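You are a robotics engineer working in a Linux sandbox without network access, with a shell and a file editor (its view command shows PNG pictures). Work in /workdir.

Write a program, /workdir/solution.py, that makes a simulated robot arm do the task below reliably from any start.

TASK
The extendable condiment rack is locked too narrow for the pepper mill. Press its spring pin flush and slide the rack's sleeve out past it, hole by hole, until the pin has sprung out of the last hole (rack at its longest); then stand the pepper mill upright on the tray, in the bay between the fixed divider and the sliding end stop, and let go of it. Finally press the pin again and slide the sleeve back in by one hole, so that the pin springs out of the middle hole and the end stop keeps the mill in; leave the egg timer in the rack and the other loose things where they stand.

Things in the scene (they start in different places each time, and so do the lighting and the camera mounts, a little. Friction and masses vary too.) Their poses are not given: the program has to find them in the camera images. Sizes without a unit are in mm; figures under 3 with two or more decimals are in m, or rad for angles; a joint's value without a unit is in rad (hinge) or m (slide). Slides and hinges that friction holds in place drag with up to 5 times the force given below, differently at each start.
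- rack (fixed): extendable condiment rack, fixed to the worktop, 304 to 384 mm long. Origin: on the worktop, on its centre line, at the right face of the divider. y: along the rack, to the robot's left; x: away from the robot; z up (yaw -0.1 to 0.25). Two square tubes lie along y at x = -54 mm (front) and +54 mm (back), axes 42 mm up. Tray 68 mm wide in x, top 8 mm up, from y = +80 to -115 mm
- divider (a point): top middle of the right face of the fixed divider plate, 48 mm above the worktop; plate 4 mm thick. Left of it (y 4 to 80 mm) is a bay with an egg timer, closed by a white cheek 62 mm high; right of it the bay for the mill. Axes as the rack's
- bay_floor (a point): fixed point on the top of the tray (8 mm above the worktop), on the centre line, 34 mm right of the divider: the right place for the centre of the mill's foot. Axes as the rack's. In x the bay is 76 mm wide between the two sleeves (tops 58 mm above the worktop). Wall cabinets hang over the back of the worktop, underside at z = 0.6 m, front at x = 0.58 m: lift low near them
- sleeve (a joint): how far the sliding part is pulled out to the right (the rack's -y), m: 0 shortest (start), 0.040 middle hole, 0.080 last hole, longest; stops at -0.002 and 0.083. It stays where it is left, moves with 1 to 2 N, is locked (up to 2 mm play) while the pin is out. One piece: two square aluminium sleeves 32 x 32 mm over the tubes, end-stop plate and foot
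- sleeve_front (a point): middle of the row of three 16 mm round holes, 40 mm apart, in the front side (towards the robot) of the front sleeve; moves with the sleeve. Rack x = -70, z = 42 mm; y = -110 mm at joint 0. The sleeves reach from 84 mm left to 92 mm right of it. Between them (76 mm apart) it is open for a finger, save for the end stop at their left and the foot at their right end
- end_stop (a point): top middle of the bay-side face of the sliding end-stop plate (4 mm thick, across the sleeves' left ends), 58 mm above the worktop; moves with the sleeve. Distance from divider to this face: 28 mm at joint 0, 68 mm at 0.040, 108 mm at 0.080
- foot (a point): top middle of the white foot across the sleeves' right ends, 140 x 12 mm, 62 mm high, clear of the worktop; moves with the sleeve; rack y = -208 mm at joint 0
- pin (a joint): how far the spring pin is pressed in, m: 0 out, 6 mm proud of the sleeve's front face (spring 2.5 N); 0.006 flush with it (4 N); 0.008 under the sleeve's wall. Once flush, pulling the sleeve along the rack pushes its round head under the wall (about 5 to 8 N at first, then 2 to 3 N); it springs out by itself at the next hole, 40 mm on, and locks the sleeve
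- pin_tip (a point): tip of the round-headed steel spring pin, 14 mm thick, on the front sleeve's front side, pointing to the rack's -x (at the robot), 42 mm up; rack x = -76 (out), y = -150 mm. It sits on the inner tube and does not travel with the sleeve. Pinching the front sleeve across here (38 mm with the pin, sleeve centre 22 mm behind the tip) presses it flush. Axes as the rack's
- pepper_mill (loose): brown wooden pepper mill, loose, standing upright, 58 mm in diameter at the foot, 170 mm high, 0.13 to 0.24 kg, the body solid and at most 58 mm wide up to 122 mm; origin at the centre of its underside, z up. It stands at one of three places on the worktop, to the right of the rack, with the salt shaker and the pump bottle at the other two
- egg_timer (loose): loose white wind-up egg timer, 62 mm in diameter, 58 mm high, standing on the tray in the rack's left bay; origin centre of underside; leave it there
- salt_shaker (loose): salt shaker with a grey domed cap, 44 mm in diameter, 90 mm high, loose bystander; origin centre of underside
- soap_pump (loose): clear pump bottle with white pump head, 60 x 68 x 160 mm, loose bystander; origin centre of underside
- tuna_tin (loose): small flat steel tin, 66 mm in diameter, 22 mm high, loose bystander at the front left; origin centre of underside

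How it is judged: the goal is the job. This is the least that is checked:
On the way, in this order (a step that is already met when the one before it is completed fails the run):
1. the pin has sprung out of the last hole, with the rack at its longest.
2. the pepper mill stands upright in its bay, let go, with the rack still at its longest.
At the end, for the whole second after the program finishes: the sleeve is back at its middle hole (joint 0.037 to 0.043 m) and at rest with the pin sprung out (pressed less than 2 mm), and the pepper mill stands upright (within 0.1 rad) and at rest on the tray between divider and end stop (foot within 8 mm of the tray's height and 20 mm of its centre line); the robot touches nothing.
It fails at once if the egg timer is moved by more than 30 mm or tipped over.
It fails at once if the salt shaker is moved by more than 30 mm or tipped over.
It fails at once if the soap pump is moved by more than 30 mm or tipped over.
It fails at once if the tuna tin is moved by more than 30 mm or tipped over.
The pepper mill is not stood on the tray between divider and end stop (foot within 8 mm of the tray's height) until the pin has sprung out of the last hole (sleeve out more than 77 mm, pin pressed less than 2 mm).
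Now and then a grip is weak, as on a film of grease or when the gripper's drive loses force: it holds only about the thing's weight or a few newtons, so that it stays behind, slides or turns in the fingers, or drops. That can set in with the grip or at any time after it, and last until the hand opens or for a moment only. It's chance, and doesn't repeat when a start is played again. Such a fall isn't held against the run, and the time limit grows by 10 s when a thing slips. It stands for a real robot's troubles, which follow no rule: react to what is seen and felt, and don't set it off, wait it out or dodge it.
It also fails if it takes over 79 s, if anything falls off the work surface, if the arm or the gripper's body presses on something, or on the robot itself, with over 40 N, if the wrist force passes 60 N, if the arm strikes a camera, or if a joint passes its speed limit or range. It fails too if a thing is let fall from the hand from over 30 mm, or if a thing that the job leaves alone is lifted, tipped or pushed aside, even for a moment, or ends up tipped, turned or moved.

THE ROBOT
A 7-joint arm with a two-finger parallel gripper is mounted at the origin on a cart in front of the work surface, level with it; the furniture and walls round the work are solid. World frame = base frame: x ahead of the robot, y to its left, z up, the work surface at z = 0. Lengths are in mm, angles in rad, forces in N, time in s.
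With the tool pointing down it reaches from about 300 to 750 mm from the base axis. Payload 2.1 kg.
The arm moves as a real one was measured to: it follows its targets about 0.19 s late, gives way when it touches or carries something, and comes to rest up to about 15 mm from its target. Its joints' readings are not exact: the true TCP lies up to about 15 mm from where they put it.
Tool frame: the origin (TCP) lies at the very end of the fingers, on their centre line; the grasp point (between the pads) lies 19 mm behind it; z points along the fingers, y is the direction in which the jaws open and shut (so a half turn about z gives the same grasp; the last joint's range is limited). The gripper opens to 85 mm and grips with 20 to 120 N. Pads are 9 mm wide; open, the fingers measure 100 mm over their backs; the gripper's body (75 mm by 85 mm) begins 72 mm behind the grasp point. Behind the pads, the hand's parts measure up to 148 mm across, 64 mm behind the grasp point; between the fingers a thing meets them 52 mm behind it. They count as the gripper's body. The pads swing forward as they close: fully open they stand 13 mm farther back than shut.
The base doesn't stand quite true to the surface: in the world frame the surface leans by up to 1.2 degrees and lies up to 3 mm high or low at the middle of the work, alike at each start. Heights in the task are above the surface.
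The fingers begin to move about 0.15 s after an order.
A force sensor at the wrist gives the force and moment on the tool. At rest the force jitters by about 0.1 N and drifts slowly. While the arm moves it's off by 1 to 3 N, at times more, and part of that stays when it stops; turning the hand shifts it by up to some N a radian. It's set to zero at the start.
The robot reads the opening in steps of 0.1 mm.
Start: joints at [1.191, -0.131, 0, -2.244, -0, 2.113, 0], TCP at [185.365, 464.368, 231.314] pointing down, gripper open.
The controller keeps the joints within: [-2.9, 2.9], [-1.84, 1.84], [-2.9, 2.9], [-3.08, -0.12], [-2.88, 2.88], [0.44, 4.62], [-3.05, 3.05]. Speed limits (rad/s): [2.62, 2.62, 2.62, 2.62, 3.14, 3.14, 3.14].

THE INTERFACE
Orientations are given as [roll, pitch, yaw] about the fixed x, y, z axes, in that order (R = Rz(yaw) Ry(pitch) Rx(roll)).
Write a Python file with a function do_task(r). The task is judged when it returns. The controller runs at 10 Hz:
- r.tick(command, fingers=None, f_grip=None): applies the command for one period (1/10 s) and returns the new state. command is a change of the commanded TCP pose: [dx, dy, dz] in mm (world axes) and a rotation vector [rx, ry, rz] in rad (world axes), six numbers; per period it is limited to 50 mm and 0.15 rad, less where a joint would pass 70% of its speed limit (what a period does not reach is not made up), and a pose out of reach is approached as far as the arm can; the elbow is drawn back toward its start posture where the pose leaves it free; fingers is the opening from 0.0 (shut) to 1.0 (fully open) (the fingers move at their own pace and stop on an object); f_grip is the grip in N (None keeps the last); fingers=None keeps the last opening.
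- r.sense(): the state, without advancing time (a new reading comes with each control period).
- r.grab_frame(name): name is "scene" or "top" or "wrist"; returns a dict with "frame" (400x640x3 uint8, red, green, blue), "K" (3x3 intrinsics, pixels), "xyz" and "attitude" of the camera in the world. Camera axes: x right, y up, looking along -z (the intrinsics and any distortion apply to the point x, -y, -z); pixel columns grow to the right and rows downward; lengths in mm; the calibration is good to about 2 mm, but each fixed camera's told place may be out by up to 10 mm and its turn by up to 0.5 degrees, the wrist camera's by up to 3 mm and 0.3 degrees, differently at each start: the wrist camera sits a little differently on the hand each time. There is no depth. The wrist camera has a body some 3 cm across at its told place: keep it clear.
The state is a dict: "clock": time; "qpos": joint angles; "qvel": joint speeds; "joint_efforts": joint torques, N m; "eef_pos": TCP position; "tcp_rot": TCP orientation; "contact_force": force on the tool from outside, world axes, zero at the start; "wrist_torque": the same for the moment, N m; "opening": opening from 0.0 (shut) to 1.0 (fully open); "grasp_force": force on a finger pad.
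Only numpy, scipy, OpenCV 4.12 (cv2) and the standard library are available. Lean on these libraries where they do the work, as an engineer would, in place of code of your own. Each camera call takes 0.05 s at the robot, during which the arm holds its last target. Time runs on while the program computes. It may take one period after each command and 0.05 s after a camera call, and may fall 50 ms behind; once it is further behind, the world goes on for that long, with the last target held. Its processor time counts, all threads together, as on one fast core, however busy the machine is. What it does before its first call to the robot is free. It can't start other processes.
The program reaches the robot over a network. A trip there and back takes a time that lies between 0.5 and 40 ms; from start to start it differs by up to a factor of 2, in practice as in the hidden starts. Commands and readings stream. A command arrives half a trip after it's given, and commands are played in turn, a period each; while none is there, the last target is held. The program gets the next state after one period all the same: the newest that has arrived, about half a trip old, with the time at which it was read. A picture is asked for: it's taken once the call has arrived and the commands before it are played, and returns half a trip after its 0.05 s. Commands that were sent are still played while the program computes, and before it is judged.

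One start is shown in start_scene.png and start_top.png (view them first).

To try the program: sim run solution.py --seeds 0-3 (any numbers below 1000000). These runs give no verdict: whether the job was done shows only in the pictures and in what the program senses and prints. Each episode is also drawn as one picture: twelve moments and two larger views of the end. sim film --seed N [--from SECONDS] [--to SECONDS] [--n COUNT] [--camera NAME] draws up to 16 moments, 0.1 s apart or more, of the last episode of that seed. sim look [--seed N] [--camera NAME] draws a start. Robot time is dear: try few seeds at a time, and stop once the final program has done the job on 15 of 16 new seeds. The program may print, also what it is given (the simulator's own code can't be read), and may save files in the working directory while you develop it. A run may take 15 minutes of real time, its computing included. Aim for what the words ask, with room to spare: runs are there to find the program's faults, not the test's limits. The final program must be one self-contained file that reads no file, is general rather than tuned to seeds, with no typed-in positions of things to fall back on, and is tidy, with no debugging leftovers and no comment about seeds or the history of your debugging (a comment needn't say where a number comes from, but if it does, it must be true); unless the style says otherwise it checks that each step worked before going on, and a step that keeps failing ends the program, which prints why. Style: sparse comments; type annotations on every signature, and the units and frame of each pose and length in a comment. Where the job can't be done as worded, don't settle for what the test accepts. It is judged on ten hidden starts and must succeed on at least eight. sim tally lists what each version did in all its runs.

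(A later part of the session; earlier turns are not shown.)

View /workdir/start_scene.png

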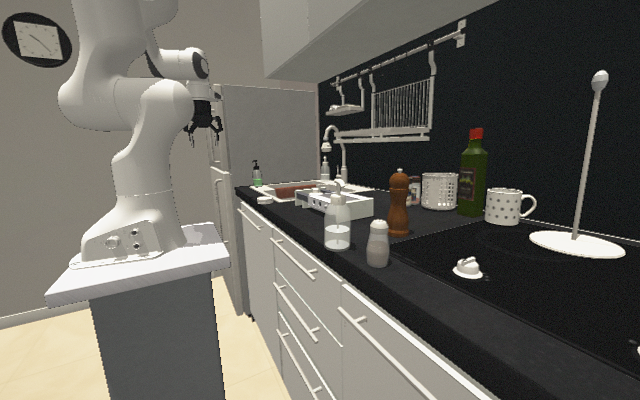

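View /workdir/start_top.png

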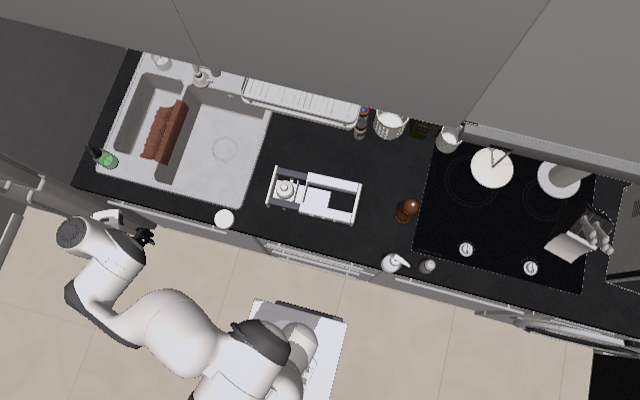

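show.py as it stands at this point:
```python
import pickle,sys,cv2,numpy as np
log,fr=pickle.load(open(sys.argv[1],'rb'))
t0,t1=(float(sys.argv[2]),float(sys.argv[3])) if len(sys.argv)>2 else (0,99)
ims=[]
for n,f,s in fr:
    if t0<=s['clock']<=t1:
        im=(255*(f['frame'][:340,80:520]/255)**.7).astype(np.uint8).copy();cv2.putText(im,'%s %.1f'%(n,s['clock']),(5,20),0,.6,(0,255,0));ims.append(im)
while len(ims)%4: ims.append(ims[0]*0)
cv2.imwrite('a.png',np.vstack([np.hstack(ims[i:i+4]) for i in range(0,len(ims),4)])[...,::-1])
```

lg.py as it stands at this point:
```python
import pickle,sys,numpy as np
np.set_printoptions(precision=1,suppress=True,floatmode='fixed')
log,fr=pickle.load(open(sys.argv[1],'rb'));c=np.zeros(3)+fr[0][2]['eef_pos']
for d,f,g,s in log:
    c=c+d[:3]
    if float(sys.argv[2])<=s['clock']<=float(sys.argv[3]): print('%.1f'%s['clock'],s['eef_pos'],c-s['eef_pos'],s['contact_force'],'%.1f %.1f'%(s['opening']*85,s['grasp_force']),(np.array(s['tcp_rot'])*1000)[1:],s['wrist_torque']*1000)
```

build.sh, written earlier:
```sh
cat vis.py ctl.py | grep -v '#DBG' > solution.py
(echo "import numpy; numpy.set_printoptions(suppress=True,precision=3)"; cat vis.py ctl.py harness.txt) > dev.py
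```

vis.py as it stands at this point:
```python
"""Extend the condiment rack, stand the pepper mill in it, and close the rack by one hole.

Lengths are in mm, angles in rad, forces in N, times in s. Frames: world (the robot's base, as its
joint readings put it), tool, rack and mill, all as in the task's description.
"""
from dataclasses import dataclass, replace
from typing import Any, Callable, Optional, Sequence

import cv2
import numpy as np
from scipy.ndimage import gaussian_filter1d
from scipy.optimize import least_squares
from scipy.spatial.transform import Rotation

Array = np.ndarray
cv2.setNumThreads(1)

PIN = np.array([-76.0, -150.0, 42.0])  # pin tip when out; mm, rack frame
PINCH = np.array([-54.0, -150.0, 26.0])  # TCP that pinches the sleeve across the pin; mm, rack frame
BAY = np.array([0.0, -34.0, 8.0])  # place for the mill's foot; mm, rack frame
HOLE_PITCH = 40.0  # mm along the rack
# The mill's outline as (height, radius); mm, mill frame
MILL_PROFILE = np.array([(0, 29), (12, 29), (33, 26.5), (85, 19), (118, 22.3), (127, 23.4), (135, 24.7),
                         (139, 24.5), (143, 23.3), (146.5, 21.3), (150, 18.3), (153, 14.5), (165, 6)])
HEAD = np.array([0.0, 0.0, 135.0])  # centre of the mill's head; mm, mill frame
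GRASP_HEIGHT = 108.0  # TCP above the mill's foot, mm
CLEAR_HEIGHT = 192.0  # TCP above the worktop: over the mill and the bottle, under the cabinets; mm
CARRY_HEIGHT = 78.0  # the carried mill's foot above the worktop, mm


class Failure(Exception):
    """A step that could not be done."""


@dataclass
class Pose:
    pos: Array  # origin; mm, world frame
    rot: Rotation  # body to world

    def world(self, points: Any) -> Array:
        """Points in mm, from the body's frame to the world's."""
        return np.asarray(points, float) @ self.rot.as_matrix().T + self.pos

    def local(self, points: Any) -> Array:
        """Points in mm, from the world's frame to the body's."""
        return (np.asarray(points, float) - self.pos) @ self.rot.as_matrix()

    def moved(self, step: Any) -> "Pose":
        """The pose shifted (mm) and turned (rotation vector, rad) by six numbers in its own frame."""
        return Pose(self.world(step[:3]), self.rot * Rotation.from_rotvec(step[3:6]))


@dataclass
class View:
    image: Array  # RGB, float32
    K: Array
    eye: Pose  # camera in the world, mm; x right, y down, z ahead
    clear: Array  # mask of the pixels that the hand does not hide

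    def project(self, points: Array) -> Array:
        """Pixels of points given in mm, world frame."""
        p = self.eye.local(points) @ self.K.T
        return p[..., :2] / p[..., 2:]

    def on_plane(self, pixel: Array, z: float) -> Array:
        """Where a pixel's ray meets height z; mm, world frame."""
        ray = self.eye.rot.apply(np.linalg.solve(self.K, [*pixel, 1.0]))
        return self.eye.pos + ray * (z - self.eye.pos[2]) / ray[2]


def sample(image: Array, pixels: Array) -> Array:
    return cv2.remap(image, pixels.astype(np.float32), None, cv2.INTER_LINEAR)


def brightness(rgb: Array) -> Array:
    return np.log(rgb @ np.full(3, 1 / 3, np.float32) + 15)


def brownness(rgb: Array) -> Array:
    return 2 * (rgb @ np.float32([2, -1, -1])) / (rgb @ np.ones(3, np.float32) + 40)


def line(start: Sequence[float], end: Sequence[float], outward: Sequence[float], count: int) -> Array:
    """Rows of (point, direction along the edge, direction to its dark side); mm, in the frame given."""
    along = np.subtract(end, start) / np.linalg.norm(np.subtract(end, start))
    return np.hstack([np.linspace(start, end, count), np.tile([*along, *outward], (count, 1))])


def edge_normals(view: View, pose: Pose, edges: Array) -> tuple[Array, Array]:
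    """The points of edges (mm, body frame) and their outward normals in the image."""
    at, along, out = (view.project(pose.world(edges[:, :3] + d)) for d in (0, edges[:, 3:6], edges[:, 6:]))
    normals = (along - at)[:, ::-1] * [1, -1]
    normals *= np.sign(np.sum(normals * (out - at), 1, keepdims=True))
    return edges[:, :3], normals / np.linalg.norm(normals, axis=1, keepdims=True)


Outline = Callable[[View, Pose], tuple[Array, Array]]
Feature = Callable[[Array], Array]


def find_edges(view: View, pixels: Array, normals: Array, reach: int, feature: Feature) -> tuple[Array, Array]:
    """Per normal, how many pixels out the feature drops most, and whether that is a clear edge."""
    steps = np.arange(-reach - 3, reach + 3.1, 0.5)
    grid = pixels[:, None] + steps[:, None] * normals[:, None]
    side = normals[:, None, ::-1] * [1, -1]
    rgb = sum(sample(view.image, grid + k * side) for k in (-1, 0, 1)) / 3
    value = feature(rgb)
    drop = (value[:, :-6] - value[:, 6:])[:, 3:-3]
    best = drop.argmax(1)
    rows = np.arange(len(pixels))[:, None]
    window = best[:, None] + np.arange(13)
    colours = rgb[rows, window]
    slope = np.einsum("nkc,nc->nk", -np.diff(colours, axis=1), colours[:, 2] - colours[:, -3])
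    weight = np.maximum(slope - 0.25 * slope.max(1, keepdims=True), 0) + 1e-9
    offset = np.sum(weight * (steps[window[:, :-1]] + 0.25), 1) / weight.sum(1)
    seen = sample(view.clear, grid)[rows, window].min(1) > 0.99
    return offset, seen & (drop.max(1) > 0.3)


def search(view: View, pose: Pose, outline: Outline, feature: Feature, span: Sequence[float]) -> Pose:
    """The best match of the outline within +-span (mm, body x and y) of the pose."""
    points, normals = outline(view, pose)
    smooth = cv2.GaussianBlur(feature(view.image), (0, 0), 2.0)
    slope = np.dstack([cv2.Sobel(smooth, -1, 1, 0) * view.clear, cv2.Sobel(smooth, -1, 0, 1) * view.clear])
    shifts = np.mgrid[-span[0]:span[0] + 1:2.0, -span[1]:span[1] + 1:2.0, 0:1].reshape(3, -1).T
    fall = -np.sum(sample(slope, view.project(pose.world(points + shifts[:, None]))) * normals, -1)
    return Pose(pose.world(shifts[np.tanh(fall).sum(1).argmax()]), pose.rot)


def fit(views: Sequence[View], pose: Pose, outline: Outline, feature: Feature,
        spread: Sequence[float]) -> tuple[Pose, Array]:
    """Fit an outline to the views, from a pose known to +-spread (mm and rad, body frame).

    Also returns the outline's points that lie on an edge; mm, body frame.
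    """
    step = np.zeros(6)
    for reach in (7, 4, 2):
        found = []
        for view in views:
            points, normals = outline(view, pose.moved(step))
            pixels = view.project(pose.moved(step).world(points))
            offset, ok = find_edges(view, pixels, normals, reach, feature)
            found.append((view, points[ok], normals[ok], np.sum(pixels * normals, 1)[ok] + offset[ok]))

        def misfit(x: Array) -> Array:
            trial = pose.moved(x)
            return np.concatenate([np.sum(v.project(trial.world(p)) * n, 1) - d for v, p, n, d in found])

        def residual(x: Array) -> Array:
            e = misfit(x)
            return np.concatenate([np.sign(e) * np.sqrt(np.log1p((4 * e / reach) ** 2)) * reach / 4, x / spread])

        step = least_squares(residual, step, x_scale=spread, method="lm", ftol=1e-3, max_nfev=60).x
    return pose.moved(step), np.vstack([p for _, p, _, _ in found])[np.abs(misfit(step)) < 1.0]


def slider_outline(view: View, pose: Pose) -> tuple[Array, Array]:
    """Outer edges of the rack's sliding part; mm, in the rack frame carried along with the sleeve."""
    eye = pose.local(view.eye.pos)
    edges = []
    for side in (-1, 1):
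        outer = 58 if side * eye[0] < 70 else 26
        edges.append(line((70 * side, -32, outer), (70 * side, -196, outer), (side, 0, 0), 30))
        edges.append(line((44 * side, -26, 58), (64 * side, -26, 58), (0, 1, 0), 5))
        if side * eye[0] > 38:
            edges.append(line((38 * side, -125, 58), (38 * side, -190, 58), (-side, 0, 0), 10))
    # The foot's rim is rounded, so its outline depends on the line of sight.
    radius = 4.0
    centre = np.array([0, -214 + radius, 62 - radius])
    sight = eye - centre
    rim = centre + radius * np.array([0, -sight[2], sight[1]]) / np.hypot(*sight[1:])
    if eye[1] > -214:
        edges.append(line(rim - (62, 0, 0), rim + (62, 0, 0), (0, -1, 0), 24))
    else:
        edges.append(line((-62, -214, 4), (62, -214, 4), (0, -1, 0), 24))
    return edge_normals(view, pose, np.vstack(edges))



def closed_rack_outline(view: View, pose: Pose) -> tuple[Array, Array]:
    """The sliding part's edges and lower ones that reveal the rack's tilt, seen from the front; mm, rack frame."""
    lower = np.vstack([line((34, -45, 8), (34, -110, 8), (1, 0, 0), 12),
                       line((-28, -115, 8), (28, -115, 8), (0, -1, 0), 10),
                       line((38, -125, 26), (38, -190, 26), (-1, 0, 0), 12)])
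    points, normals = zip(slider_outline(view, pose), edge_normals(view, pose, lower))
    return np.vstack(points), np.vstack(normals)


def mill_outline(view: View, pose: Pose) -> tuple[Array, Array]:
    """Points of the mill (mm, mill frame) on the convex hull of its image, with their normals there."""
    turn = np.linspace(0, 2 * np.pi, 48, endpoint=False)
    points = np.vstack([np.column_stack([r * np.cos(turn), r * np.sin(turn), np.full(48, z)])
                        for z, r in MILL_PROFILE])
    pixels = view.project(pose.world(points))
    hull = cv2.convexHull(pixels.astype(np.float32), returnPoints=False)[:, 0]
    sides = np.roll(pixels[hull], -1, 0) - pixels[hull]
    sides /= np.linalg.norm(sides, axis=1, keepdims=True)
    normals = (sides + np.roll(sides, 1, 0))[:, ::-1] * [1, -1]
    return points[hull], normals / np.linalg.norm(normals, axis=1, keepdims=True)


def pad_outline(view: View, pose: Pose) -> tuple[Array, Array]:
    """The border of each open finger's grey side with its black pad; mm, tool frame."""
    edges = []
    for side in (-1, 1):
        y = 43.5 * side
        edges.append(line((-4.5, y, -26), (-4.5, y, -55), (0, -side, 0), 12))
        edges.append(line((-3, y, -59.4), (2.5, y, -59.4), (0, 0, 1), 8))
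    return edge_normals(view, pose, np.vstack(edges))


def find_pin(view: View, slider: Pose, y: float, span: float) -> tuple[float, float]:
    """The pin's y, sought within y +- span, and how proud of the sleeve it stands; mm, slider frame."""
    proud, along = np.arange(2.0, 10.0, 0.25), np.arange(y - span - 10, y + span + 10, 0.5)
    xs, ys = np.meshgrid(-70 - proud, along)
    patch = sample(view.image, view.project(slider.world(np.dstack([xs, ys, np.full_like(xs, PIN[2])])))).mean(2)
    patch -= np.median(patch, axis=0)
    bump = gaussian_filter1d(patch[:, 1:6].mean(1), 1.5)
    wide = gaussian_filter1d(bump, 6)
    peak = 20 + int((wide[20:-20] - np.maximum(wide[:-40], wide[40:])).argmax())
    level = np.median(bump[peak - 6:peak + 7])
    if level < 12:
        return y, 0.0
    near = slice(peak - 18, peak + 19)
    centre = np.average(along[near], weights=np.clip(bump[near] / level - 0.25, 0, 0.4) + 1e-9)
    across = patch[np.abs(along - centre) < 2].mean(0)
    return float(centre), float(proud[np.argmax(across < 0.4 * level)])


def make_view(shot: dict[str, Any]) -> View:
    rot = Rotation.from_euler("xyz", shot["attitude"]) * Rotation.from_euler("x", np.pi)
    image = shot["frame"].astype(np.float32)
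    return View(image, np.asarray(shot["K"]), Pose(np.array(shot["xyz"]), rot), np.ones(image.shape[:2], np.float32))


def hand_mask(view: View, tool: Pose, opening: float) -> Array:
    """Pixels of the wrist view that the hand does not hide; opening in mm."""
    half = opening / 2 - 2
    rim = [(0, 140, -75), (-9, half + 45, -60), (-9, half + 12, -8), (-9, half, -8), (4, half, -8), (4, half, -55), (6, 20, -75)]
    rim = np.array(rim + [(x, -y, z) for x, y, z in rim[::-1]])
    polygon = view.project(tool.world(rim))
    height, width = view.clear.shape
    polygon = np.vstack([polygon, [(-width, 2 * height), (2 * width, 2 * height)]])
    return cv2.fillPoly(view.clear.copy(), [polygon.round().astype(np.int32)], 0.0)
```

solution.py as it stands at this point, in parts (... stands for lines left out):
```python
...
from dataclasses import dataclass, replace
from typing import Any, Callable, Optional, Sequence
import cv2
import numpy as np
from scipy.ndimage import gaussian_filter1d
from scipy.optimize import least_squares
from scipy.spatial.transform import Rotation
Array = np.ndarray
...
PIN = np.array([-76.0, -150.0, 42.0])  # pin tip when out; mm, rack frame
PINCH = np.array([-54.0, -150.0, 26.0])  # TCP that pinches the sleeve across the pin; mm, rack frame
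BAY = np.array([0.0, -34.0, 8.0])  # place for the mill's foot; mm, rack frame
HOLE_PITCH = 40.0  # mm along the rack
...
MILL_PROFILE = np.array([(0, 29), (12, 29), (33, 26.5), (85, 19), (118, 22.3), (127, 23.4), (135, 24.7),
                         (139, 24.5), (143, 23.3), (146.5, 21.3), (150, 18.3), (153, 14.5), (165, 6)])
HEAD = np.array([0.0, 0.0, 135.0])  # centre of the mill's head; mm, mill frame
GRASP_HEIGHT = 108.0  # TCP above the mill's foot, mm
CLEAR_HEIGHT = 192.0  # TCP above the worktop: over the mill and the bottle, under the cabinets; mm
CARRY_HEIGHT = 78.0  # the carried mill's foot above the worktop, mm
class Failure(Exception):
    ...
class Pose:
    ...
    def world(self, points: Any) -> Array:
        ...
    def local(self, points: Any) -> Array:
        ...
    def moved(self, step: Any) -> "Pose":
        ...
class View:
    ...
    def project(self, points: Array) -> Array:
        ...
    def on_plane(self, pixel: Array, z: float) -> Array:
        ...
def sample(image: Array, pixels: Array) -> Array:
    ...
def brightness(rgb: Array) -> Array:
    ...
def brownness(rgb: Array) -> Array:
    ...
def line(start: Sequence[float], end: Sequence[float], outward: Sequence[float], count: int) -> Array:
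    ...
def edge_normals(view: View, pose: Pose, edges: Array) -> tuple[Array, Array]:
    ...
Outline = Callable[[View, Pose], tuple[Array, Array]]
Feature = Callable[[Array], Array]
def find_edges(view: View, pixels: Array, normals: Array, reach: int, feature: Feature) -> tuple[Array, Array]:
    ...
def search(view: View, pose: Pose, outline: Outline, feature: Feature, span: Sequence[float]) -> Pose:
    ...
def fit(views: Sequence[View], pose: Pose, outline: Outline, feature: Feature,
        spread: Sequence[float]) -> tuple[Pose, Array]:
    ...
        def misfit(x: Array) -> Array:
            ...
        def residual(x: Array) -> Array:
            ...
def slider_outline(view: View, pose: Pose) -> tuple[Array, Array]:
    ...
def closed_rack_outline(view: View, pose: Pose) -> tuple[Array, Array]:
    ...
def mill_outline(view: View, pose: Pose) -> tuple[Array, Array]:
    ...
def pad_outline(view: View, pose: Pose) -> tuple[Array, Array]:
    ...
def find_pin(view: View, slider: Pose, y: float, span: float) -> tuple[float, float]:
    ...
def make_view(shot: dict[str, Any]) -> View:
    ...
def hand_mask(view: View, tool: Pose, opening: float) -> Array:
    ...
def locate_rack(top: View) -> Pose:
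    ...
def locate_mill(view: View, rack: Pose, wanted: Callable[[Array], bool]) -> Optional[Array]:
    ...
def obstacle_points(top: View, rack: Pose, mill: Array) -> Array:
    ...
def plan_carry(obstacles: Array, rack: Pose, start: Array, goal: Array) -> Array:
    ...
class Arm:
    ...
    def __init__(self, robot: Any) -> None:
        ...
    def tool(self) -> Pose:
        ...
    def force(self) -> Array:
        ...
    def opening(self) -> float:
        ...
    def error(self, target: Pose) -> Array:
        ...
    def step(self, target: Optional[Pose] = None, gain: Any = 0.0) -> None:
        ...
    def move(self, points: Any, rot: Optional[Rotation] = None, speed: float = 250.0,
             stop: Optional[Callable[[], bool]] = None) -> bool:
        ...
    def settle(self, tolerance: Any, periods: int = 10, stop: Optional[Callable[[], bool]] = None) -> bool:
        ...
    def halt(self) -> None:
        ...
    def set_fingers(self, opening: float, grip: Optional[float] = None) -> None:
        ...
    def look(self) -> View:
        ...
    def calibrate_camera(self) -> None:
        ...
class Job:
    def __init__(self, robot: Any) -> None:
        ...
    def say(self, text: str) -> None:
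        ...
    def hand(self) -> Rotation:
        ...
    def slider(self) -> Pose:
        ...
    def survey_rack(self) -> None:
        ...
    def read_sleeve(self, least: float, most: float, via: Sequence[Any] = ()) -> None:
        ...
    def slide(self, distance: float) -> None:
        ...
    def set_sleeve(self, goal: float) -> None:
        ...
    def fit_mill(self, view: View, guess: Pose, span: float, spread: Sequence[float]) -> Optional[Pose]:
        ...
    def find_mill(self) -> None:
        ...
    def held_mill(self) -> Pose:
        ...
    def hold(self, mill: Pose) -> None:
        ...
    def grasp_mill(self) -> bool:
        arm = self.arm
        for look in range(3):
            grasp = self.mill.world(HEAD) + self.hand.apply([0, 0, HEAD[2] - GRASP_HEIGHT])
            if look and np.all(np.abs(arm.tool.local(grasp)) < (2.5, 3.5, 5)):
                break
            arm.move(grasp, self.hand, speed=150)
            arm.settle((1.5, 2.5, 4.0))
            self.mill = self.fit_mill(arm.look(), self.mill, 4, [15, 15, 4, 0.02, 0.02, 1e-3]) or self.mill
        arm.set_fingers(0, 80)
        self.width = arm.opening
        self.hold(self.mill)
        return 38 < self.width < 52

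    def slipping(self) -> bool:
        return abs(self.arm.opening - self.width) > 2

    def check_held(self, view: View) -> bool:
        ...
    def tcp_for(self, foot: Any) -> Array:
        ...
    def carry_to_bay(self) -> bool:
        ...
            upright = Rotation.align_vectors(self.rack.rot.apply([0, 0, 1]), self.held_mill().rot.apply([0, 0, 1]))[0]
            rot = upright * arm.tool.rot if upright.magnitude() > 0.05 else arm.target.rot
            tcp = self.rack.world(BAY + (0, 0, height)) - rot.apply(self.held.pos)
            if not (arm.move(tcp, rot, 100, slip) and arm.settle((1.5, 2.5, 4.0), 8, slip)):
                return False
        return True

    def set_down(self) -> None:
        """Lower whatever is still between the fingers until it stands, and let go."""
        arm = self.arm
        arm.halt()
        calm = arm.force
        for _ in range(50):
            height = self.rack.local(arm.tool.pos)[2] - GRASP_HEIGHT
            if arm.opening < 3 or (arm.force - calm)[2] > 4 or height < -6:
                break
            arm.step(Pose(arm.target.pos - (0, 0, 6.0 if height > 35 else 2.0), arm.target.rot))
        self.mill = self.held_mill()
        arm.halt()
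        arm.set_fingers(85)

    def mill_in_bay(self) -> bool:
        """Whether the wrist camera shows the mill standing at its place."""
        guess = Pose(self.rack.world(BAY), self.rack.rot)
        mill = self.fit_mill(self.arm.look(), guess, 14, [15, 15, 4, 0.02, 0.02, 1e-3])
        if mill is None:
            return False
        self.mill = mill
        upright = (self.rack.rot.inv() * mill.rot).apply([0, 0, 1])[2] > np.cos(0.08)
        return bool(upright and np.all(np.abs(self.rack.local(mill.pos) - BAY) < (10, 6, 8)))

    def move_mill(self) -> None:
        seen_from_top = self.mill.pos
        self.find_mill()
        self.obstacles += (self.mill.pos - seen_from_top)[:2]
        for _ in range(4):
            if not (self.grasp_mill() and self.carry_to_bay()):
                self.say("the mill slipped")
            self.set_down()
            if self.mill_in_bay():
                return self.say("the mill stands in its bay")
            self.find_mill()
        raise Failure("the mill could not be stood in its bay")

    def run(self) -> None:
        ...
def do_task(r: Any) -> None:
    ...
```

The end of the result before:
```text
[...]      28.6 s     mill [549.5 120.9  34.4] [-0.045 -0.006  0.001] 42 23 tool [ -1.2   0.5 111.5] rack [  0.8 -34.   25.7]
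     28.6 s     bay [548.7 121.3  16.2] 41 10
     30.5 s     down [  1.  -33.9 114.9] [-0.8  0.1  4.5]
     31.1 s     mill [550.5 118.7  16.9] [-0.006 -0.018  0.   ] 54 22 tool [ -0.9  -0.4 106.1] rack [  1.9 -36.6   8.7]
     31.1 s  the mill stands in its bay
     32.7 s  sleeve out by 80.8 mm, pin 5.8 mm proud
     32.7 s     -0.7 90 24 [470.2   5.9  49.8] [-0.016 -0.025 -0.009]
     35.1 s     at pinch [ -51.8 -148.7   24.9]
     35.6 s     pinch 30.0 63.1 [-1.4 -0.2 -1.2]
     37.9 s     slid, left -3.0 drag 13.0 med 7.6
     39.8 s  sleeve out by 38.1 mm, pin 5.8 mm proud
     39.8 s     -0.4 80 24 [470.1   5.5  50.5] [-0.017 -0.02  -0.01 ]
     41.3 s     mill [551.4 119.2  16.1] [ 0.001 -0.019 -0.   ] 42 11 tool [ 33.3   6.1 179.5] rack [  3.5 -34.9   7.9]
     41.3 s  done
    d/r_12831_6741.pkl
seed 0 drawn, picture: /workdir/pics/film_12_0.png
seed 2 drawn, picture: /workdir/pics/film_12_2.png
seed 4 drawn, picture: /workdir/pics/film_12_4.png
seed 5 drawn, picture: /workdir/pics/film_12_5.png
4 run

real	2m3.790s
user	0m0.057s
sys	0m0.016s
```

```bash
cd /workdir; python3 show.py d/r_15509_5549.pkl 19 49; python3 lg.py d/r_15509_5549.pkl 21.2 23.5;echo; python3 lg.py d/r_15509_5549.pkl 26.5 28.5; sim tally
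```

View /workdir/a.png

```text
21.3 [ 402.2 -373.5  119.3] [-2.4  4.4  7.8] [-0.5 -0.0  0.3] 85.0 0.0 [   9.8 1472.5] [-45.5 100.2  -9.3]
21.4 [ 401.9 -372.8  120.4] [-2.6  4.0  7.5] [-1.0  0.3  0.5] 85.0 0.0 [   9.4 1472.5] [-36.1  77.6  -0.6]
21.5 [ 401.5 -371.8  122.1] [-2.7  3.2  6.3] [-1.2  0.4 -0.2] 85.0 0.0 [   9.1 1472.5] [-24.1  83.7 -10.1]
21.6 [ 401.4 -371.5  122.9] [-2.5  2.9  5.5] [-0.9  0.4 -0.4] 79.2 0.0 [   9.1 1472.5] [-31.7  88.9   0.5]
21.7 [ 401.3 -371.1  123.3] [-2.4  2.5  5.2] [-0.9  0.1 -0.4] 64.2 0.0 [   8.7 1472.6] [-47.7  92.9   0.5]
21.8 [ 401.2 -370.9  123.4] [-2.4  2.2  5.1] [-1.9  0.8  0.2] 49.3 0.4 [   8.1 1472.6] [ 44.6 472.8   5.3]
21.9 [ 401.2 -371.4  125.3] [-2.3  2.8  3.1] [-0.8 -0.2 -0.4] 44.6 81.8 [   9.4 1471.3] [-91.1  68.7   2.7]
22.0 [ 400.3 -370.3  124.2] [-1.4  1.7  4.2] [-3.4  2.0  7.5] 44.6 83.8 [   7.3 1471.4] [ 298.8 1294.5   31.4]
22.1 [ 400.0 -370.4  124.5] [-1.1  1.8  7.7] [-1.1 -0.2  0.2] 46.2 38.5 [   7.1 1470.7] [-86.1 240.3   2.6]
22.2 [ 400.1 -370.2  124.6] [-1.2  1.3 14.1] [-1.0  0.1 -1.4] 46.7 29.4 [   6.7 1470.8] [-51.7 231.8  -5.5]
22.3 [ 400.7 -370.0  125.3] [-2.1  2.8  4.9] [-0.7  0.2 -1.5] 46.7 29.0 [   7.0 1471.7] [-63.2 106.2   4.5]
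22.4 [ 401.3 -369.4  125.7] [-2.7  2.2  2.5] [-0.7 -0.0 -1.6] 46.7 29.0 [   7.0 1473.1] [-90.5  70.5  -2.8]
22.5 [ 401.1 -367.9  124.7] [-2.5  0.7  1.6] [-0.9  0.3  1.9] 46.7 29.2 [   5.2 1474.7] [-62.8 108.5  -3.5]
22.6 [ 401.4 -367.6  124.7] [-2.7  0.4 -0.4] [-1.2  0.0  1.4] 46.7 29.3 [   4.9 1475.2] [-70.2 176.6   5.1]
22.7 [ 401.3 -367.6  124.6] [-2.7  0.4 -2.4] [-0.5  0.0  2.0] 46.7 29.3 [   4.5 1475.0] [-73.0 122.9   2.0]
22.8 [ 401.4 -367.8  124.5] [-2.8  0.6 -4.3] [-0.9 -0.0  2.5] 46.7 29.2 [   5.0 1474.6] [-64.2  84.1  -2.8]
22.9 [ 401.7 -368.0  124.4] [-1.7  3.3  5.8] [-1.0  0.2  3.2] 46.7 29.2 [   6.0 1474.6] [-78.9 110.2  -0.6]
23.0 [ 402.2 -367.6  124.5] [-2.2  2.8  5.7] [-1.8  0.2  0.4] 46.7 29.0 [   5.9 1475.7] [-80.4 340.3   6.1]
23.1 [ 402.8 -366.9  124.5] [-2.8  2.1  5.7] [-1.1  0.2  0.0] 52.5 0.2 [   5.5 1477.2] [-67.3  63.6   9.2]
23.2 [ 403.5 -366.1  124.4] [-3.5  1.3  5.7] [-1.2  0.5  0.2] 67.4 0.0 [   5.2 1478.9] [-32.8 109.9  -5.4]
23.3 [ 403.8 -365.7  124.5] [-3.8  0.9  5.7] [-1.1  0.4  0.3] 82.4 0.0 [   4.9 1479.8] [-30.6 109.7  -7.3]
23.4 [ 403.8 -365.6  124.4] [-3.8  0.9  5.8] [-1.1  0.2  0.1] 85.0 0.0 [   4.7 1479.8] [-27.6 112.6   2.6]

26.5 [ 407.6 -371.8  119.0] [-4.0  1.9  7.0] [-0.9  0.2  0.0] 85.0 0.0 [  14.1 1472.1] [-36.7  89.1   2.5]
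26.6 [ 407.2 -371.4  119.4] [-4.0  2.1  7.4] [-1.0  0.1  0.3] 85.0 0.0 [  14.1 1472.1] [-27.5 101.1  18.8]
26.8 [ 406.8 -370.9  120.7] [-3.9  2.8  5.9] [-1.0 -0.3 -0.3] 85.0 0.0 [  14.8 1472.1] [-34.0  77.1  12.2]
26.9 [ 406.4 -370.4  121.2] [-3.5  3.1  4.5] [-1.4  0.0  0.2] 85.0 0.0 [  15.0 1472.3] [-43.8  99.1   2.3]
27.0 [ 406.0 -369.4  121.2] [-3.2  2.2  4.6] [-1.1 -0.1  0.4] 85.0 0.0 [  14.5 1473.0] [-24.6  83.3  -0.3]
27.1 [ 405.6 -368.6  120.9] [-2.7  1.5  4.9] [-0.7  0.1 -0.0] 85.0 0.0 [  13.8 1473.6] [-23.3  78.5   2.2]
27.2 [ 405.5 -368.2  120.6] [-2.3  1.1  4.8] [-0.9 -0.1 -0.1] 85.0 0.0 [  13.2 1474.0] [-40.2  92.3   7.1]
27.3 [ 405.4 -368.1  120.5] [-2.0  0.9  4.7] [-0.8  0.1 -0.1] 85.0 0.0 [  13.0 1473.9] [-35.7  79.9   0.8]
27.4 [ 405.3 -368.1  120.5] [-1.9  1.0  4.7] [-0.8 -0.1 -0.0] 79.2 0.0 [  13.0 1473.8] [-51.7  62.4  -9.3]
27.5 [ 405.3 -368.1  120.5] [-1.9  0.9  4.7] [-0.5  0.4  0.1] 64.2 0.0 [  12.9 1473.7] [-39.1  76.9  -5.9]
27.6 [ 405.3 -368.2  120.5] [-1.9  1.0  4.7] [-0.2 -0.0  0.6] 49.3 0.2 [  12.9 1473.6] [ -76.0 -128.7   -1.1]
27.7 [ 405.8 -368.8  122.6] [-2.4  1.6  2.6] [-1.0  0.1 -0.7] 44.9 81.6 [  15.3 1473.2] [-69.2  20.3  -8.8]
27.8 [ 404.8 -367.9  121.5] [-1.4  0.7  3.8] [-0.6  0.8  4.7] 44.9 82.5 [  13.8 1473.3] [-13.1 -88.3   4.6]
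27.9 [ 404.9 -367.9  121.5] [-1.5  0.7  7.5] [-1.0 -0.2  0.5] 44.9 81.8 [  14.0 1473.4] [-54.0 171.8   8.8]
28.0 [ 404.9 -367.9  121.6] [-1.3  0.7 14.0] [-1.1 -0.1 -1.3] 44.9 81.6 [  14.1 1473.3] [-41.2 146.8 -11.0]
28.1 [ 405.2 -368.0  122.4] [-1.3  0.7 23.1] [-1.0  0.1 -2.2] 44.9 81.6 [  14.8 1473.4] [-20.7 122.6   1.6]
28.2 [ 406.1 -368.6  125.8] [-2.1  1.2 31.8] [-1.3  0.8 -2.2] 44.9 81.6 [  18.0 1473.7] [-61.9  86.9  -4.8]
28.3 [ 406.3 -368.5  133.1] [-2.2  1.1 37.8] [-1.3  0.5 -2.5] 44.9 81.6 [  19.1 1473.9] [-12.4 128.5  -9.4]
28.4 [ 406.4 -368.3  144.7] [-2.4  0.9 39.0] [-1.8 -0.8 -1.5] 44.9 81.6 [  18.6 1474.3] [-12.7 115.1   1.9]
version 1, probe0.py: 4 runs, on seeds 0-3; peak wrist force 0 N, highest fall 0 mm, largest shift of a thing to be left alone 0 mm
version 2, probe1.py: 2 runs, on seeds 0-1; peak wrist force 1 N, highest fall 0 mm, largest shift of a thing to be left alone 0 mm
version 3, dev.py: 2 runs, on seeds 1,3; peak wrist force 16 N, highest fall 0 mm, largest shift of a thing to be left alone 0 mm
version 4, dev.py: 4 runs, on seeds 0,2,4-5; peak wrist force 17 N, highest fall 0 mm, largest shift of a thing to be left alone 0 mm
The program as it stands hasn't run.
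```

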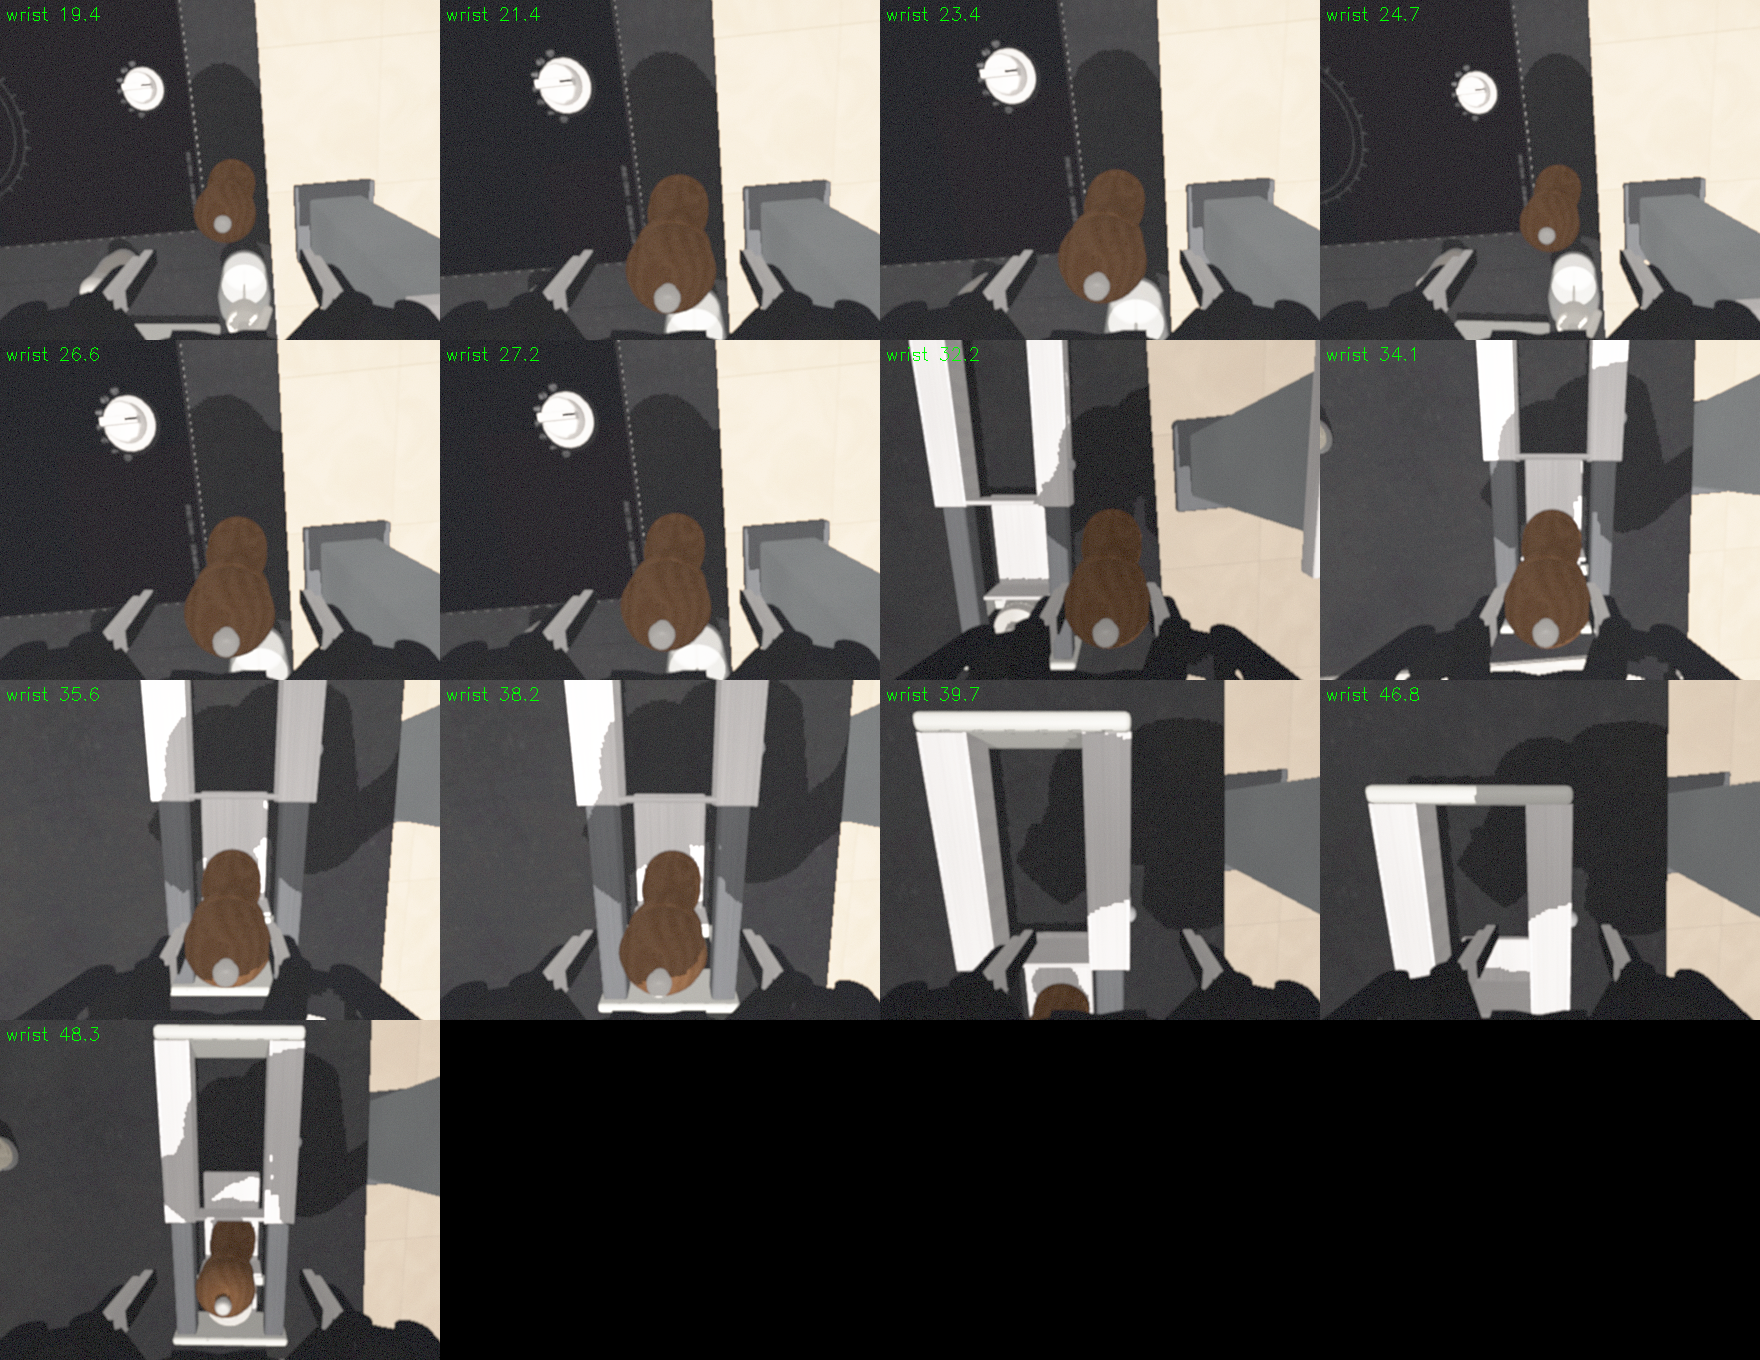

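```bash
cd /workdir; python3 - <<'E'
c=open('ctl.py').read()
c=c.replace('''        return abs(self.arm.opening - self.width) > 2
''','''        return abs(self.arm.opening - self.width) > 3 or self.arm.state["grasp_force"] < 0.65 * self.arm.grip
''')
c=c.replace("        return 38 < self.width < 52\n","        return 38 < self.width < 52 and not self.slipping()\n")
a=c.index("    def set_down");b=c.index("    def mill_in_bay")
c=c[:a]+'''    def hurry_down(self) -> None:
        """Take a slipping mill to just above the nearest place where it can stand."""
        arm = self.arm
        foot = self.rack.local(arm.target.world(self.held.pos))
        if arm.opening < 3 or foot[2] < BAY[2] + 15:
            return
        spots = foot + np.mgrid[-96:97:4.0, -96:97:4.0, 0:1].reshape(3, -1).T
        x, y, _ = spots.T
        in_bay = (np.abs(x) < 3) & (y < -32) & (y > -60)
        beside = (np.abs(x) > 110) | (y < -335)
        roomy = KDTree(self.obstacles).query(self.rack.world(spots)[:, :2], distance_upper_bound=50)[0] > 42
        spot = spots[np.argmin(np.linalg.norm(spots - foot, axis=1) + 1e3 * ~(in_bay | (beside & roomy)))]
        calm = arm.force

        def over() -> bool:
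            return arm.opening < 3 or (arm.force - calm)[2] > 5

        self.say(f"   landing {foot} {spot}")  #DBG
        if arm.move([self.tcp_for(spot), self.tcp_for((*spot[:2], BAY[2] + 8))], stop=over):
            arm.settle(4, 3, over)

    def set_down(self) -> None:
        """Lower whatever is still between the fingers until it stands, and let go."""
        arm = self.arm
        arm.halt()
        calm = arm.force
        for _ in range(60):
            if arm.opening < 3 or (arm.force - calm)[2] > 4 or self.rack.local(arm.tool.pos)[2] < GRASP_HEIGHT - 8:
                break
            arm.step(Pose(arm.target.pos - (0, 0, 2.0), arm.target.rot))
        self.say(f"   down {self.rack.local(arm.tool.pos).round(1)} {(arm.force-calm).round(1)}")  #DBG
        self.mill = self.held_mill()
        arm.halt()
        arm.set_fingers(85)

'''+c[b:]
c=c.replace('''                self.say("the mill slipped")
''','''                self.say("the grip on the mill is not firm")
                self.hurry_down()
''')
open('ctl.py','w').write(c)
v=open('vis.py').read()
v=v.replace("from scipy.spatial.transform","from scipy.spatial import KDTree\nfrom scipy.spatial.transform")
open('vis.py','w').write(v)
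E
sh build.sh
cat > inj.txt <<'E'
# fault injection: (grip number, ticks after the close order, kind)
_PLAN={'15509':[(1,14,'open'),(4,28,'weak')],'15004':[(2,3,'open'),(4,29,'open')],'13929':[(3,49,'weak'),(5,15,'open')],'15417':[(3,62,'open')]}
_t0=_Rec.tick
def _tick(s,c,f=None,g=None):
    if not hasattr(s,'n'): s.n=0;s.k=0;s.prev=1
    if f==0 and s.prev!=0: s.n+=1;s.k=0
    s.prev=f;s.k+=1
    act=[k for n,t,k in _PLAN.get('%d'%(abs(s.fr[0][1]['xyz'][0])*100),[]) if f==0 and n==s.n and s.k>=t]
    if 'open' in act:
        f=(40 if g<70 else 56)/85
    st=dict(_t0(s,c,f,g))
    if act:
        if not getattr(s,'said',0)==s.n: print('INJECT',act,st['clock']);s.said=s.n;s.k0=s.k
        if 'weak' in act: st['grasp_force']=29.
        elif g>70 and s.k>s.k0+1: st['opening']=0.;st['grasp_force']=0.
    return st
_Rec.tick=_tick
E
cat dev.py inj.txt > faults.py; sim run faults.py --seeds 0-3 | grep -v "^    .*s     -\?[0-9]"
```

```text
seed 0: ran (57.52 s)
  peaks (forces smoothed over 0.04 s; joint_speed as a share of its limit): {'wrist_N': 16.88, 'joint_speed': 0.29}
  printed:
    mount [-1.265  1.743  0.426] 40
      3.1 s  rack [542.1 123.1   7.7] [-0.015 -0.033 -0.102] 136
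      4.5 s  sleeve out by -0.1 mm, pin 5.8 mm proud
      6.9 s     at pinch [ -51.8 -149.3   25.3]
      7.4 s     pinch 29.8 65.7 [-2.2  0.1  1.6]
    INJECT ['open'] 8.3
      8.9 s     slid, left -6.9 drag -0.0 med 1.8
     10.6 s  sleeve out by 17.1 mm, pin 0.0 mm proud
     12.4 s     at pinch [ -54.  -147.7   26.2]
     12.9 s     pinch 29.8 64.2 [-4.9  0.8  5.3]
     14.5 s     slid, left -2.7 drag 9.3 med 3.8
     16.3 s  sleeve out by 41.1 mm, pin 5.8 mm proud
     17.9 s     at pinch [ -54.6 -149.5   26.5]
     18.4 s     pinch 29.8 64.3 [-4.7  0.9  6.2]
     20.4 s     slid, left -2.2 drag 10.4 med 4.5
     22.3 s  sleeve out by 81.1 mm, pin 5.8 mm proud
     24.5 s     mill [ 401.3 -375.6   13.9] [-0.015  0.015 -0.   ] 55 23 tool [ -8.2   4.8 185.1] rack [ -88.9 -509.4    3.3]
     26.4 s     mill [ 400.5 -374.8   12.2] [-0.015  0.018 -0.   ] 56 23 tool [ -1.2  -4.8 108. ] rack [ -89.8 -508.8    1.6]
     27.1 s     grasp 44.6 81.6
     27.1 s     via [[np.float64(501.1267338309786), np.float64(-370.2757205440839), np.float64(197.3843914984946)], array([415.646,  69.826, 194.874])]
    INJECT ['weak'] 29.2583
     29.3 s  the grip on the mill is not firm
     29.3 s     landing [   0.097 -460.138   72.232] [   0.097 -460.138   72.232]
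     31.3 s     down [   2.  -457.5  118. ] [-1.1  0.8  4.5]
     31.9 s     mill [521.   76.3  16. ] [0. 0. 0.] 0 0 tool [411.  -17.8 108.2] rack [-14. -48.   8.]
     33.0 s     mill [ 492.7 -338.1   18.9] [-0.019  0.014 -0.   ] 55 24 tool [  2.1  -7.4 183.3] rack [  -1.5 -463.2    5.9]
     34.9 s     mill [ 492.  -336.8   18.2] [-0.019  0.015 -0.   ] 55 23 tool [  1.3  -3.9 106.1] rack [  -2.3 -461.9    5.2]
     35.7 s     mill [ 491.9 -336.9   18.3] [-0.019  0.015 -0.   ] 58 23 tool [ -1.1  -1.  108.2] rack [  -2.4 -462.1    5.4]
     36.4 s     grasp 44.9 82.7
     36.4 s     via [[np.float64(479.17853039131614), np.float64(-222.82880994899443), np.float64(198.0065499475284)], array([414.179,  69.99 , 191.928])]
     40.2 s     mill [413.6  61.5  82. ] [-0.037  0.004 -0.003] 40 23 tool [ -2.4  -1.5 111.1] rack [-117.2  -74.1   77.2]
     42.0 s     mill [536.5  92.8  83.2] [-0.037  0.016  0.001] 37 21 tool [ -1.6  -1.5 113.3] rack [  2.  -30.8  74.9]
     42.0 s     bay [538.6  89.   17.5] 47 10
     43.5 s     mill [539.9  89.8  35.1] [-0.046  0.014  0.002] 41 23 tool [ -1.3  -1.3 115.8] rack [  1.7 -33.3  25.6]
     43.5 s     bay [538.2  89.4  16.7] 41 10
     45.4 s     down [  0.3 -33.5 117.6] [-1.2 -0.3  4.4]
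     46.0 s     mill [537.1  87.6  15.7] [0.002 0.013 0.   ] 53 23 tool [ -1.8  -2.3 110.6] rack [ -0.9 -35.9   7.1]
     46.0 s  the mill stands in its bay
     47.7 s  sleeve out by 81.6 mm, pin 6.0 mm proud
     50.0 s     at pinch [ -52.2 -148.5   25.1]
     50.5 s     pinch 30.0 65.0 [-2.2  0.4  1.8]
     52.7 s     slid, left -1.9 drag 10.7 med 4.9
     54.6 s  sleeve out by 39.1 mm, pin 5.8 mm proud
     56.2 s     mill [538.9  88.2  16.6] [0.011 0.008 0.   ] 44 11 tool [ 34.7   4.8 179.3] rack [  2.7 -34.8   8. ]
     56.2 s  done
    d/r_15509_5549.pkl
seed 1: ran (38.03 s)
  peaks (forces smoothed over 0.04 s; joint_speed as a share of its limit): {'wrist_N': 15.19, 'joint_speed': 0.37}
  printed:
    mount [-0.729 -1.137  0.117] 40
      2.9 s  rack [535.2 164.9   6.7] [-0.025 -0.024  0.223] 135
      4.4 s  sleeve out by -0.7 mm, pin 5.2 mm proud
      6.7 s     at pinch [ -52.3 -150.9   25.2]
      7.2 s     pinch 30.0 63.4 [-1.7 -0.   1.8]
      9.4 s     slid, left -1.7 drag 10.2 med 4.5
     11.6 s  sleeve out by 40.7 mm, pin 5.5 mm proud
     14.0 s     at pinch [ -51.7 -151.1   24.5]
    INJECT ['open'] 14.2583
     14.6 s     pinch 39.9 1.3 [-2.5 -0.3  1.6]
     16.2 s     slid, left -6.5 drag 0.2 med -0.3
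     18.2 s  sleeve out by 40.3 mm, pin 5.5 mm proud
     20.5 s     at pinch [ -51.2 -150.2   24.6]
     21.0 s     pinch 30.0 65.8 [-4.8 -0.2  2.2]
     23.0 s     slid, left -1.5 drag 9.3 med 4.2
     25.1 s  sleeve out by 80.5 mm, pin 5.8 mm proud
     27.4 s     mill [ 397.  -271.5    7.7] [ 0.001 -0.019 -0.   ] 49 21 tool [-28.2   8.3 193.3] rack [-231.2 -392.7   -1.4]
     29.3 s     mill [ 396.2 -270.     9. ] [ 0.011 -0.02  -0.   ] 57 23 tool [  5.1  -1.4 107.7] rack [-231.6 -391.1    0. ]
     29.9 s     mill [ 396.1 -270.     9.2] [ 0.011 -0.019 -0.   ] 57 23 tool [  2.8   0.7 106.7] rack [-231.6 -391.1    0.1]
     30.5 s     grasp 44.6 81.6
     30.5 s     via [[np.float64(419.6887003553225), np.float64(-268.30544410263366), np.float64(192.3276450702907)], array([430.524,  69.563, 189.763])]
    INJECT ['open'] 32.8167
     32.9 s  the grip on the mill is not firm
     32.9 s     landing [-152.716 -213.319   76.845] [-152.716 -213.319   76.845]
     33.1 s     down [-149.5 -222.   186.9] [0. 0. 0.]
     33.6 s     mill [544.5 116.5  15.2] [0. 0. 0.] 0 0 tool [177.5 150.3 182. ] rack [ -0. -48.   8.]
     34.1 s     mill [384.  -89.2   6.6] [0.002 0.001 0.   ] 6 0 tool [ 10.4 -54.6 189.8] rack [-202.8 -212.1    0.9]
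     35.5 s     mill [323.4 -72.2   6.5] [0.001 0.001 0.   ] 2 0 tool [ 25.7 -25.  192. ] rack [-258.  -182.     2.9]
     36.7 s     mill [329.4 -34.1   7.1] [ 0.002 -0.001 -0.   ] 3 0 tool [ 12.6   5.  192.3] rack [-243.6 -146.3    3.9]
    stopped: the mill is not standing where the wrist camera can see it
    d/r_15004_6475.pkl
seed 2: ran (40.47 s)
  peaks (forces smoothed over 0.04 s; joint_speed as a share of its limit): {'wrist_N': 14.79, 'joint_speed': 0.29}
  printed:
    mount [-1.768  1.125 -1.088] 40
      3.1 s  rack [521.8 125.1   7.5] [-0.013 -0.027 -0.078] 135
      4.6 s  sleeve out by 0.5 mm, pin 5.5 mm proud
      6.9 s     at pinch [ -51.6 -148.7   25.5]
      7.4 s     pinch 30.0 63.0 [-1.4  0.4  0.6]
      9.5 s     slid, left -2.9 drag 10.4 med 5.2
     11.4 s  sleeve out by 42.0 mm, pin 5.5 mm proud
     13.3 s     at pinch [ -52.9 -150.5   26.7]
     13.8 s     pinch 29.8 64.8 [-4.7  1.   5.4]
     15.8 s     slid, left -3.1 drag 10.5 med 5.3
     17.6 s  sleeve out by 82.4 mm, pin 5.8 mm proud
     19.7 s     mill [ 542.  -264.6   13.3] [-0.032  0.007 -0.   ] 54 24 tool [-11.5  -3.4 185.3] rack [  49.9 -387.5    0.5]
     21.6 s     mill [ 541.9 -263.5   13.2] [-0.027  0.006 -0.   ] 55 23 tool [ -3.4  -3.9 105.1] rack [  49.6 -386.4    0.5]
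     22.2 s     grasp 45.1 81.8
     22.2 s     via [[np.float64(406.8617525870528), np.float64(57.9231549810022), np.float64(194.87561944062128)], array([395.862,  71.047, 190.623])]
     25.7 s     mill [393.2  57.2  82.5] [-0.057  0.02  -0.   ] 40 22 tool [ -4.9  -2.4 109.3] rack [-119.5  -78.2   78.8]
    INJECT ['weak'] 26.5667
     26.6 s  the grip on the mill is not firm
     26.6 s     landing [-21.664 -38.932  77.818] [ -1.664 -38.932  77.818]
     28.5 s     down [  3.2 -33.6 118.2] [-0.7 -0.4  4.6]
     29.1 s     mill [519.1  86.9  16.2] [-0.009  0.006 -0.   ] 54 22 tool [ -5.   -3.4 109.8] rack [  1.5 -38.6   8.6]
     29.1 s  the mill stands in its bay
     30.7 s  sleeve out by 82.6 mm, pin 5.5 mm proud
     33.1 s     at pinch [ -52.  -148.7   25.2]
     33.6 s     pinch 30.1 62.6 [-1.3 -0.1  0.2]
     35.7 s     slid, left -0.9 drag 11.0 med 5.4
     37.6 s  sleeve out by 39.8 mm, pin 5.5 mm proud
     39.1 s     mill [521.1  90.7  16.2] [ 0.009 -0.    -0.   ] 41 9 tool [ 35.1   5.1 179.1] rack [  3.2 -34.8   8.2]
     39.1 s  done
    d/r_13929_7386.pkl
seed 3: ran (47.38 s)
  peaks (forces smoothed over 0.04 s; joint_speed as a share of its limit): {'wrist_N': 16.85, 'joint_speed': 0.34}
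  printed:
    mount [0.569 0.876 0.755] 40
      3.0 s  rack [514.3 121.2   6.4] [-0.03  -0.022  0.089] 132
      4.4 s  sleeve out by -0.8 mm, pin 5.8 mm proud
      6.7 s     at pinch [ -51.3 -150.1   26. ]
      7.2 s     pinch 30.0 62.6 [-1.4 -0.5  3.1]
      9.3 s     slid, left -1.5 drag 9.0 med 4.0
     11.1 s  sleeve out by 40.1 mm, pin 5.8 mm proud
     13.5 s     at pinch [ -51.9 -151.3   24.7]
     14.0 s     pinch 30.0 65.7 [-4.8  1.   3.6]
     16.0 s     slid, left -1.2 drag 9.4 med 4.0
     18.1 s  sleeve out by 79.9 mm, pin 6.0 mm proud
     20.1 s     mill [ 404.5 -270.4   11.3] [ 0.008 -0.027 -0.   ] 56 23 tool [ -1.9  10.1 187.5] rack [-144.7 -377.7    0. ]
     22.1 s     mill [ 403.9 -269.4    9.8] [ 0.007 -0.025 -0.   ] 56 23 tool [  2.6   2.1 107.3] rack [-145.2 -376.6   -1.5]
     22.7 s     grasp 44.2 81.7
     22.7 s     via [[np.float64(443.44162094875554), np.float64(-195.69676523001374), np.float64(195.75993324043444)], array([396.442,  40.584, 194.34 ])]
     26.0 s     mill [400.7  35.9  84.3] [ 0.001 -0.018 -0.001] 39 22 tool [  1.8   2.5 111.4] rack [-117.4  -74.    79. ]
     28.0 s     mill [517.6  89.   81.4] [-0.006 -0.025  0.001] 43 24 tool [  2.8   2.9 115.7] rack [  3.9 -32.3  74.3]
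     28.0 s     bay [517.1  86.2  16.6] 49 10
    INJECT ['open'] 28.4167
     28.5 s  the grip on the mill is not firm
     28.5 s     landing [ -0.295 -33.723  37.358] [ -0.295 -33.723  37.358]
     28.7 s     down [ -3.1 -37.3 161.9] [0. 0. 0.]
     29.2 s     mill [507.6  78.1  15.8] [ 0.023 -0.03  -0.   ] 56 22 tool [ -3.3  -5.2 155.1] rack [-10.2 -41.2   7.2]
     30.2 s     mill [507.9  78.1  14.5] [ 0.019 -0.031 -0.   ] 55 22 tool [  5.6 -11.1 187. ] rack [ -9.9 -41.2   6. ]
     31.7 s     mill [507.1  78.6  15.9] [ 0.022 -0.034 -0.   ] 57 23 tool [  2.    2.7 107.6] rack [-10.7 -40.6   7.3]
     32.4 s     grasp 44.5 81.9
     32.4 s     mill [507.9  79.1  15.3] [ 0.017 -0.022 -0.   ] 40 22 tool [  3.2   2.1 108.6] rack [ -9.8 -40.2   6.8]
     32.4 s     bay [515.9  86.6  15.4] 41 10
     33.6 s     mill [516.6  86.1  31.1] [ 0.004 -0.015  0.007] 43 23 tool [  3.6   2.4 111.1] rack [  0.9 -34.9  23.7]
     33.6 s     bay [516.4  86.6  15.4] 43 10
     35.5 s     down [ -6. -38. 117.] [-2.7  0.2 10.1]
     36.1 s     mill [511.8  85.1  15.8] [ 0.019 -0.034 -0.   ] 55 23 tool [  3.    1.6 108.5] rack [ -4.7 -35.    8.4]
     36.1 s  the mill stands in its bay
     37.6 s  sleeve out by 80.1 mm, pin 6.0 mm proud
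     40.0 s     at pinch [ -52.  -149.7   25. ]
     40.5 s     pinch 30.0 66.0 [-3.4 -0.1  2.3]
     42.6 s     slid, left -3.5 drag 9.7 med 4.5
     44.5 s  sleeve out by 37.7 mm, pin 6.0 mm proud
     46.0 s     mill [512.3  83.9  15. ] [ 0.015 -0.032 -0.   ] 43 9 tool [ 34.6  -1.5 181.3] rack [ -3.2 -35.7   7.3]
     46.0 s  done
    d/r_15417_7409.pkl
seed 0 drawn, picture: /workdir/pics/film_16_0.png
seed 1 drawn, picture: /workdir/pics/film_16_1.png
seed 2 drawn, picture: /workdir/pics/film_16_2.png
seed 3 drawn, picture: /workdir/pics/film_16_3.png
4 run
```

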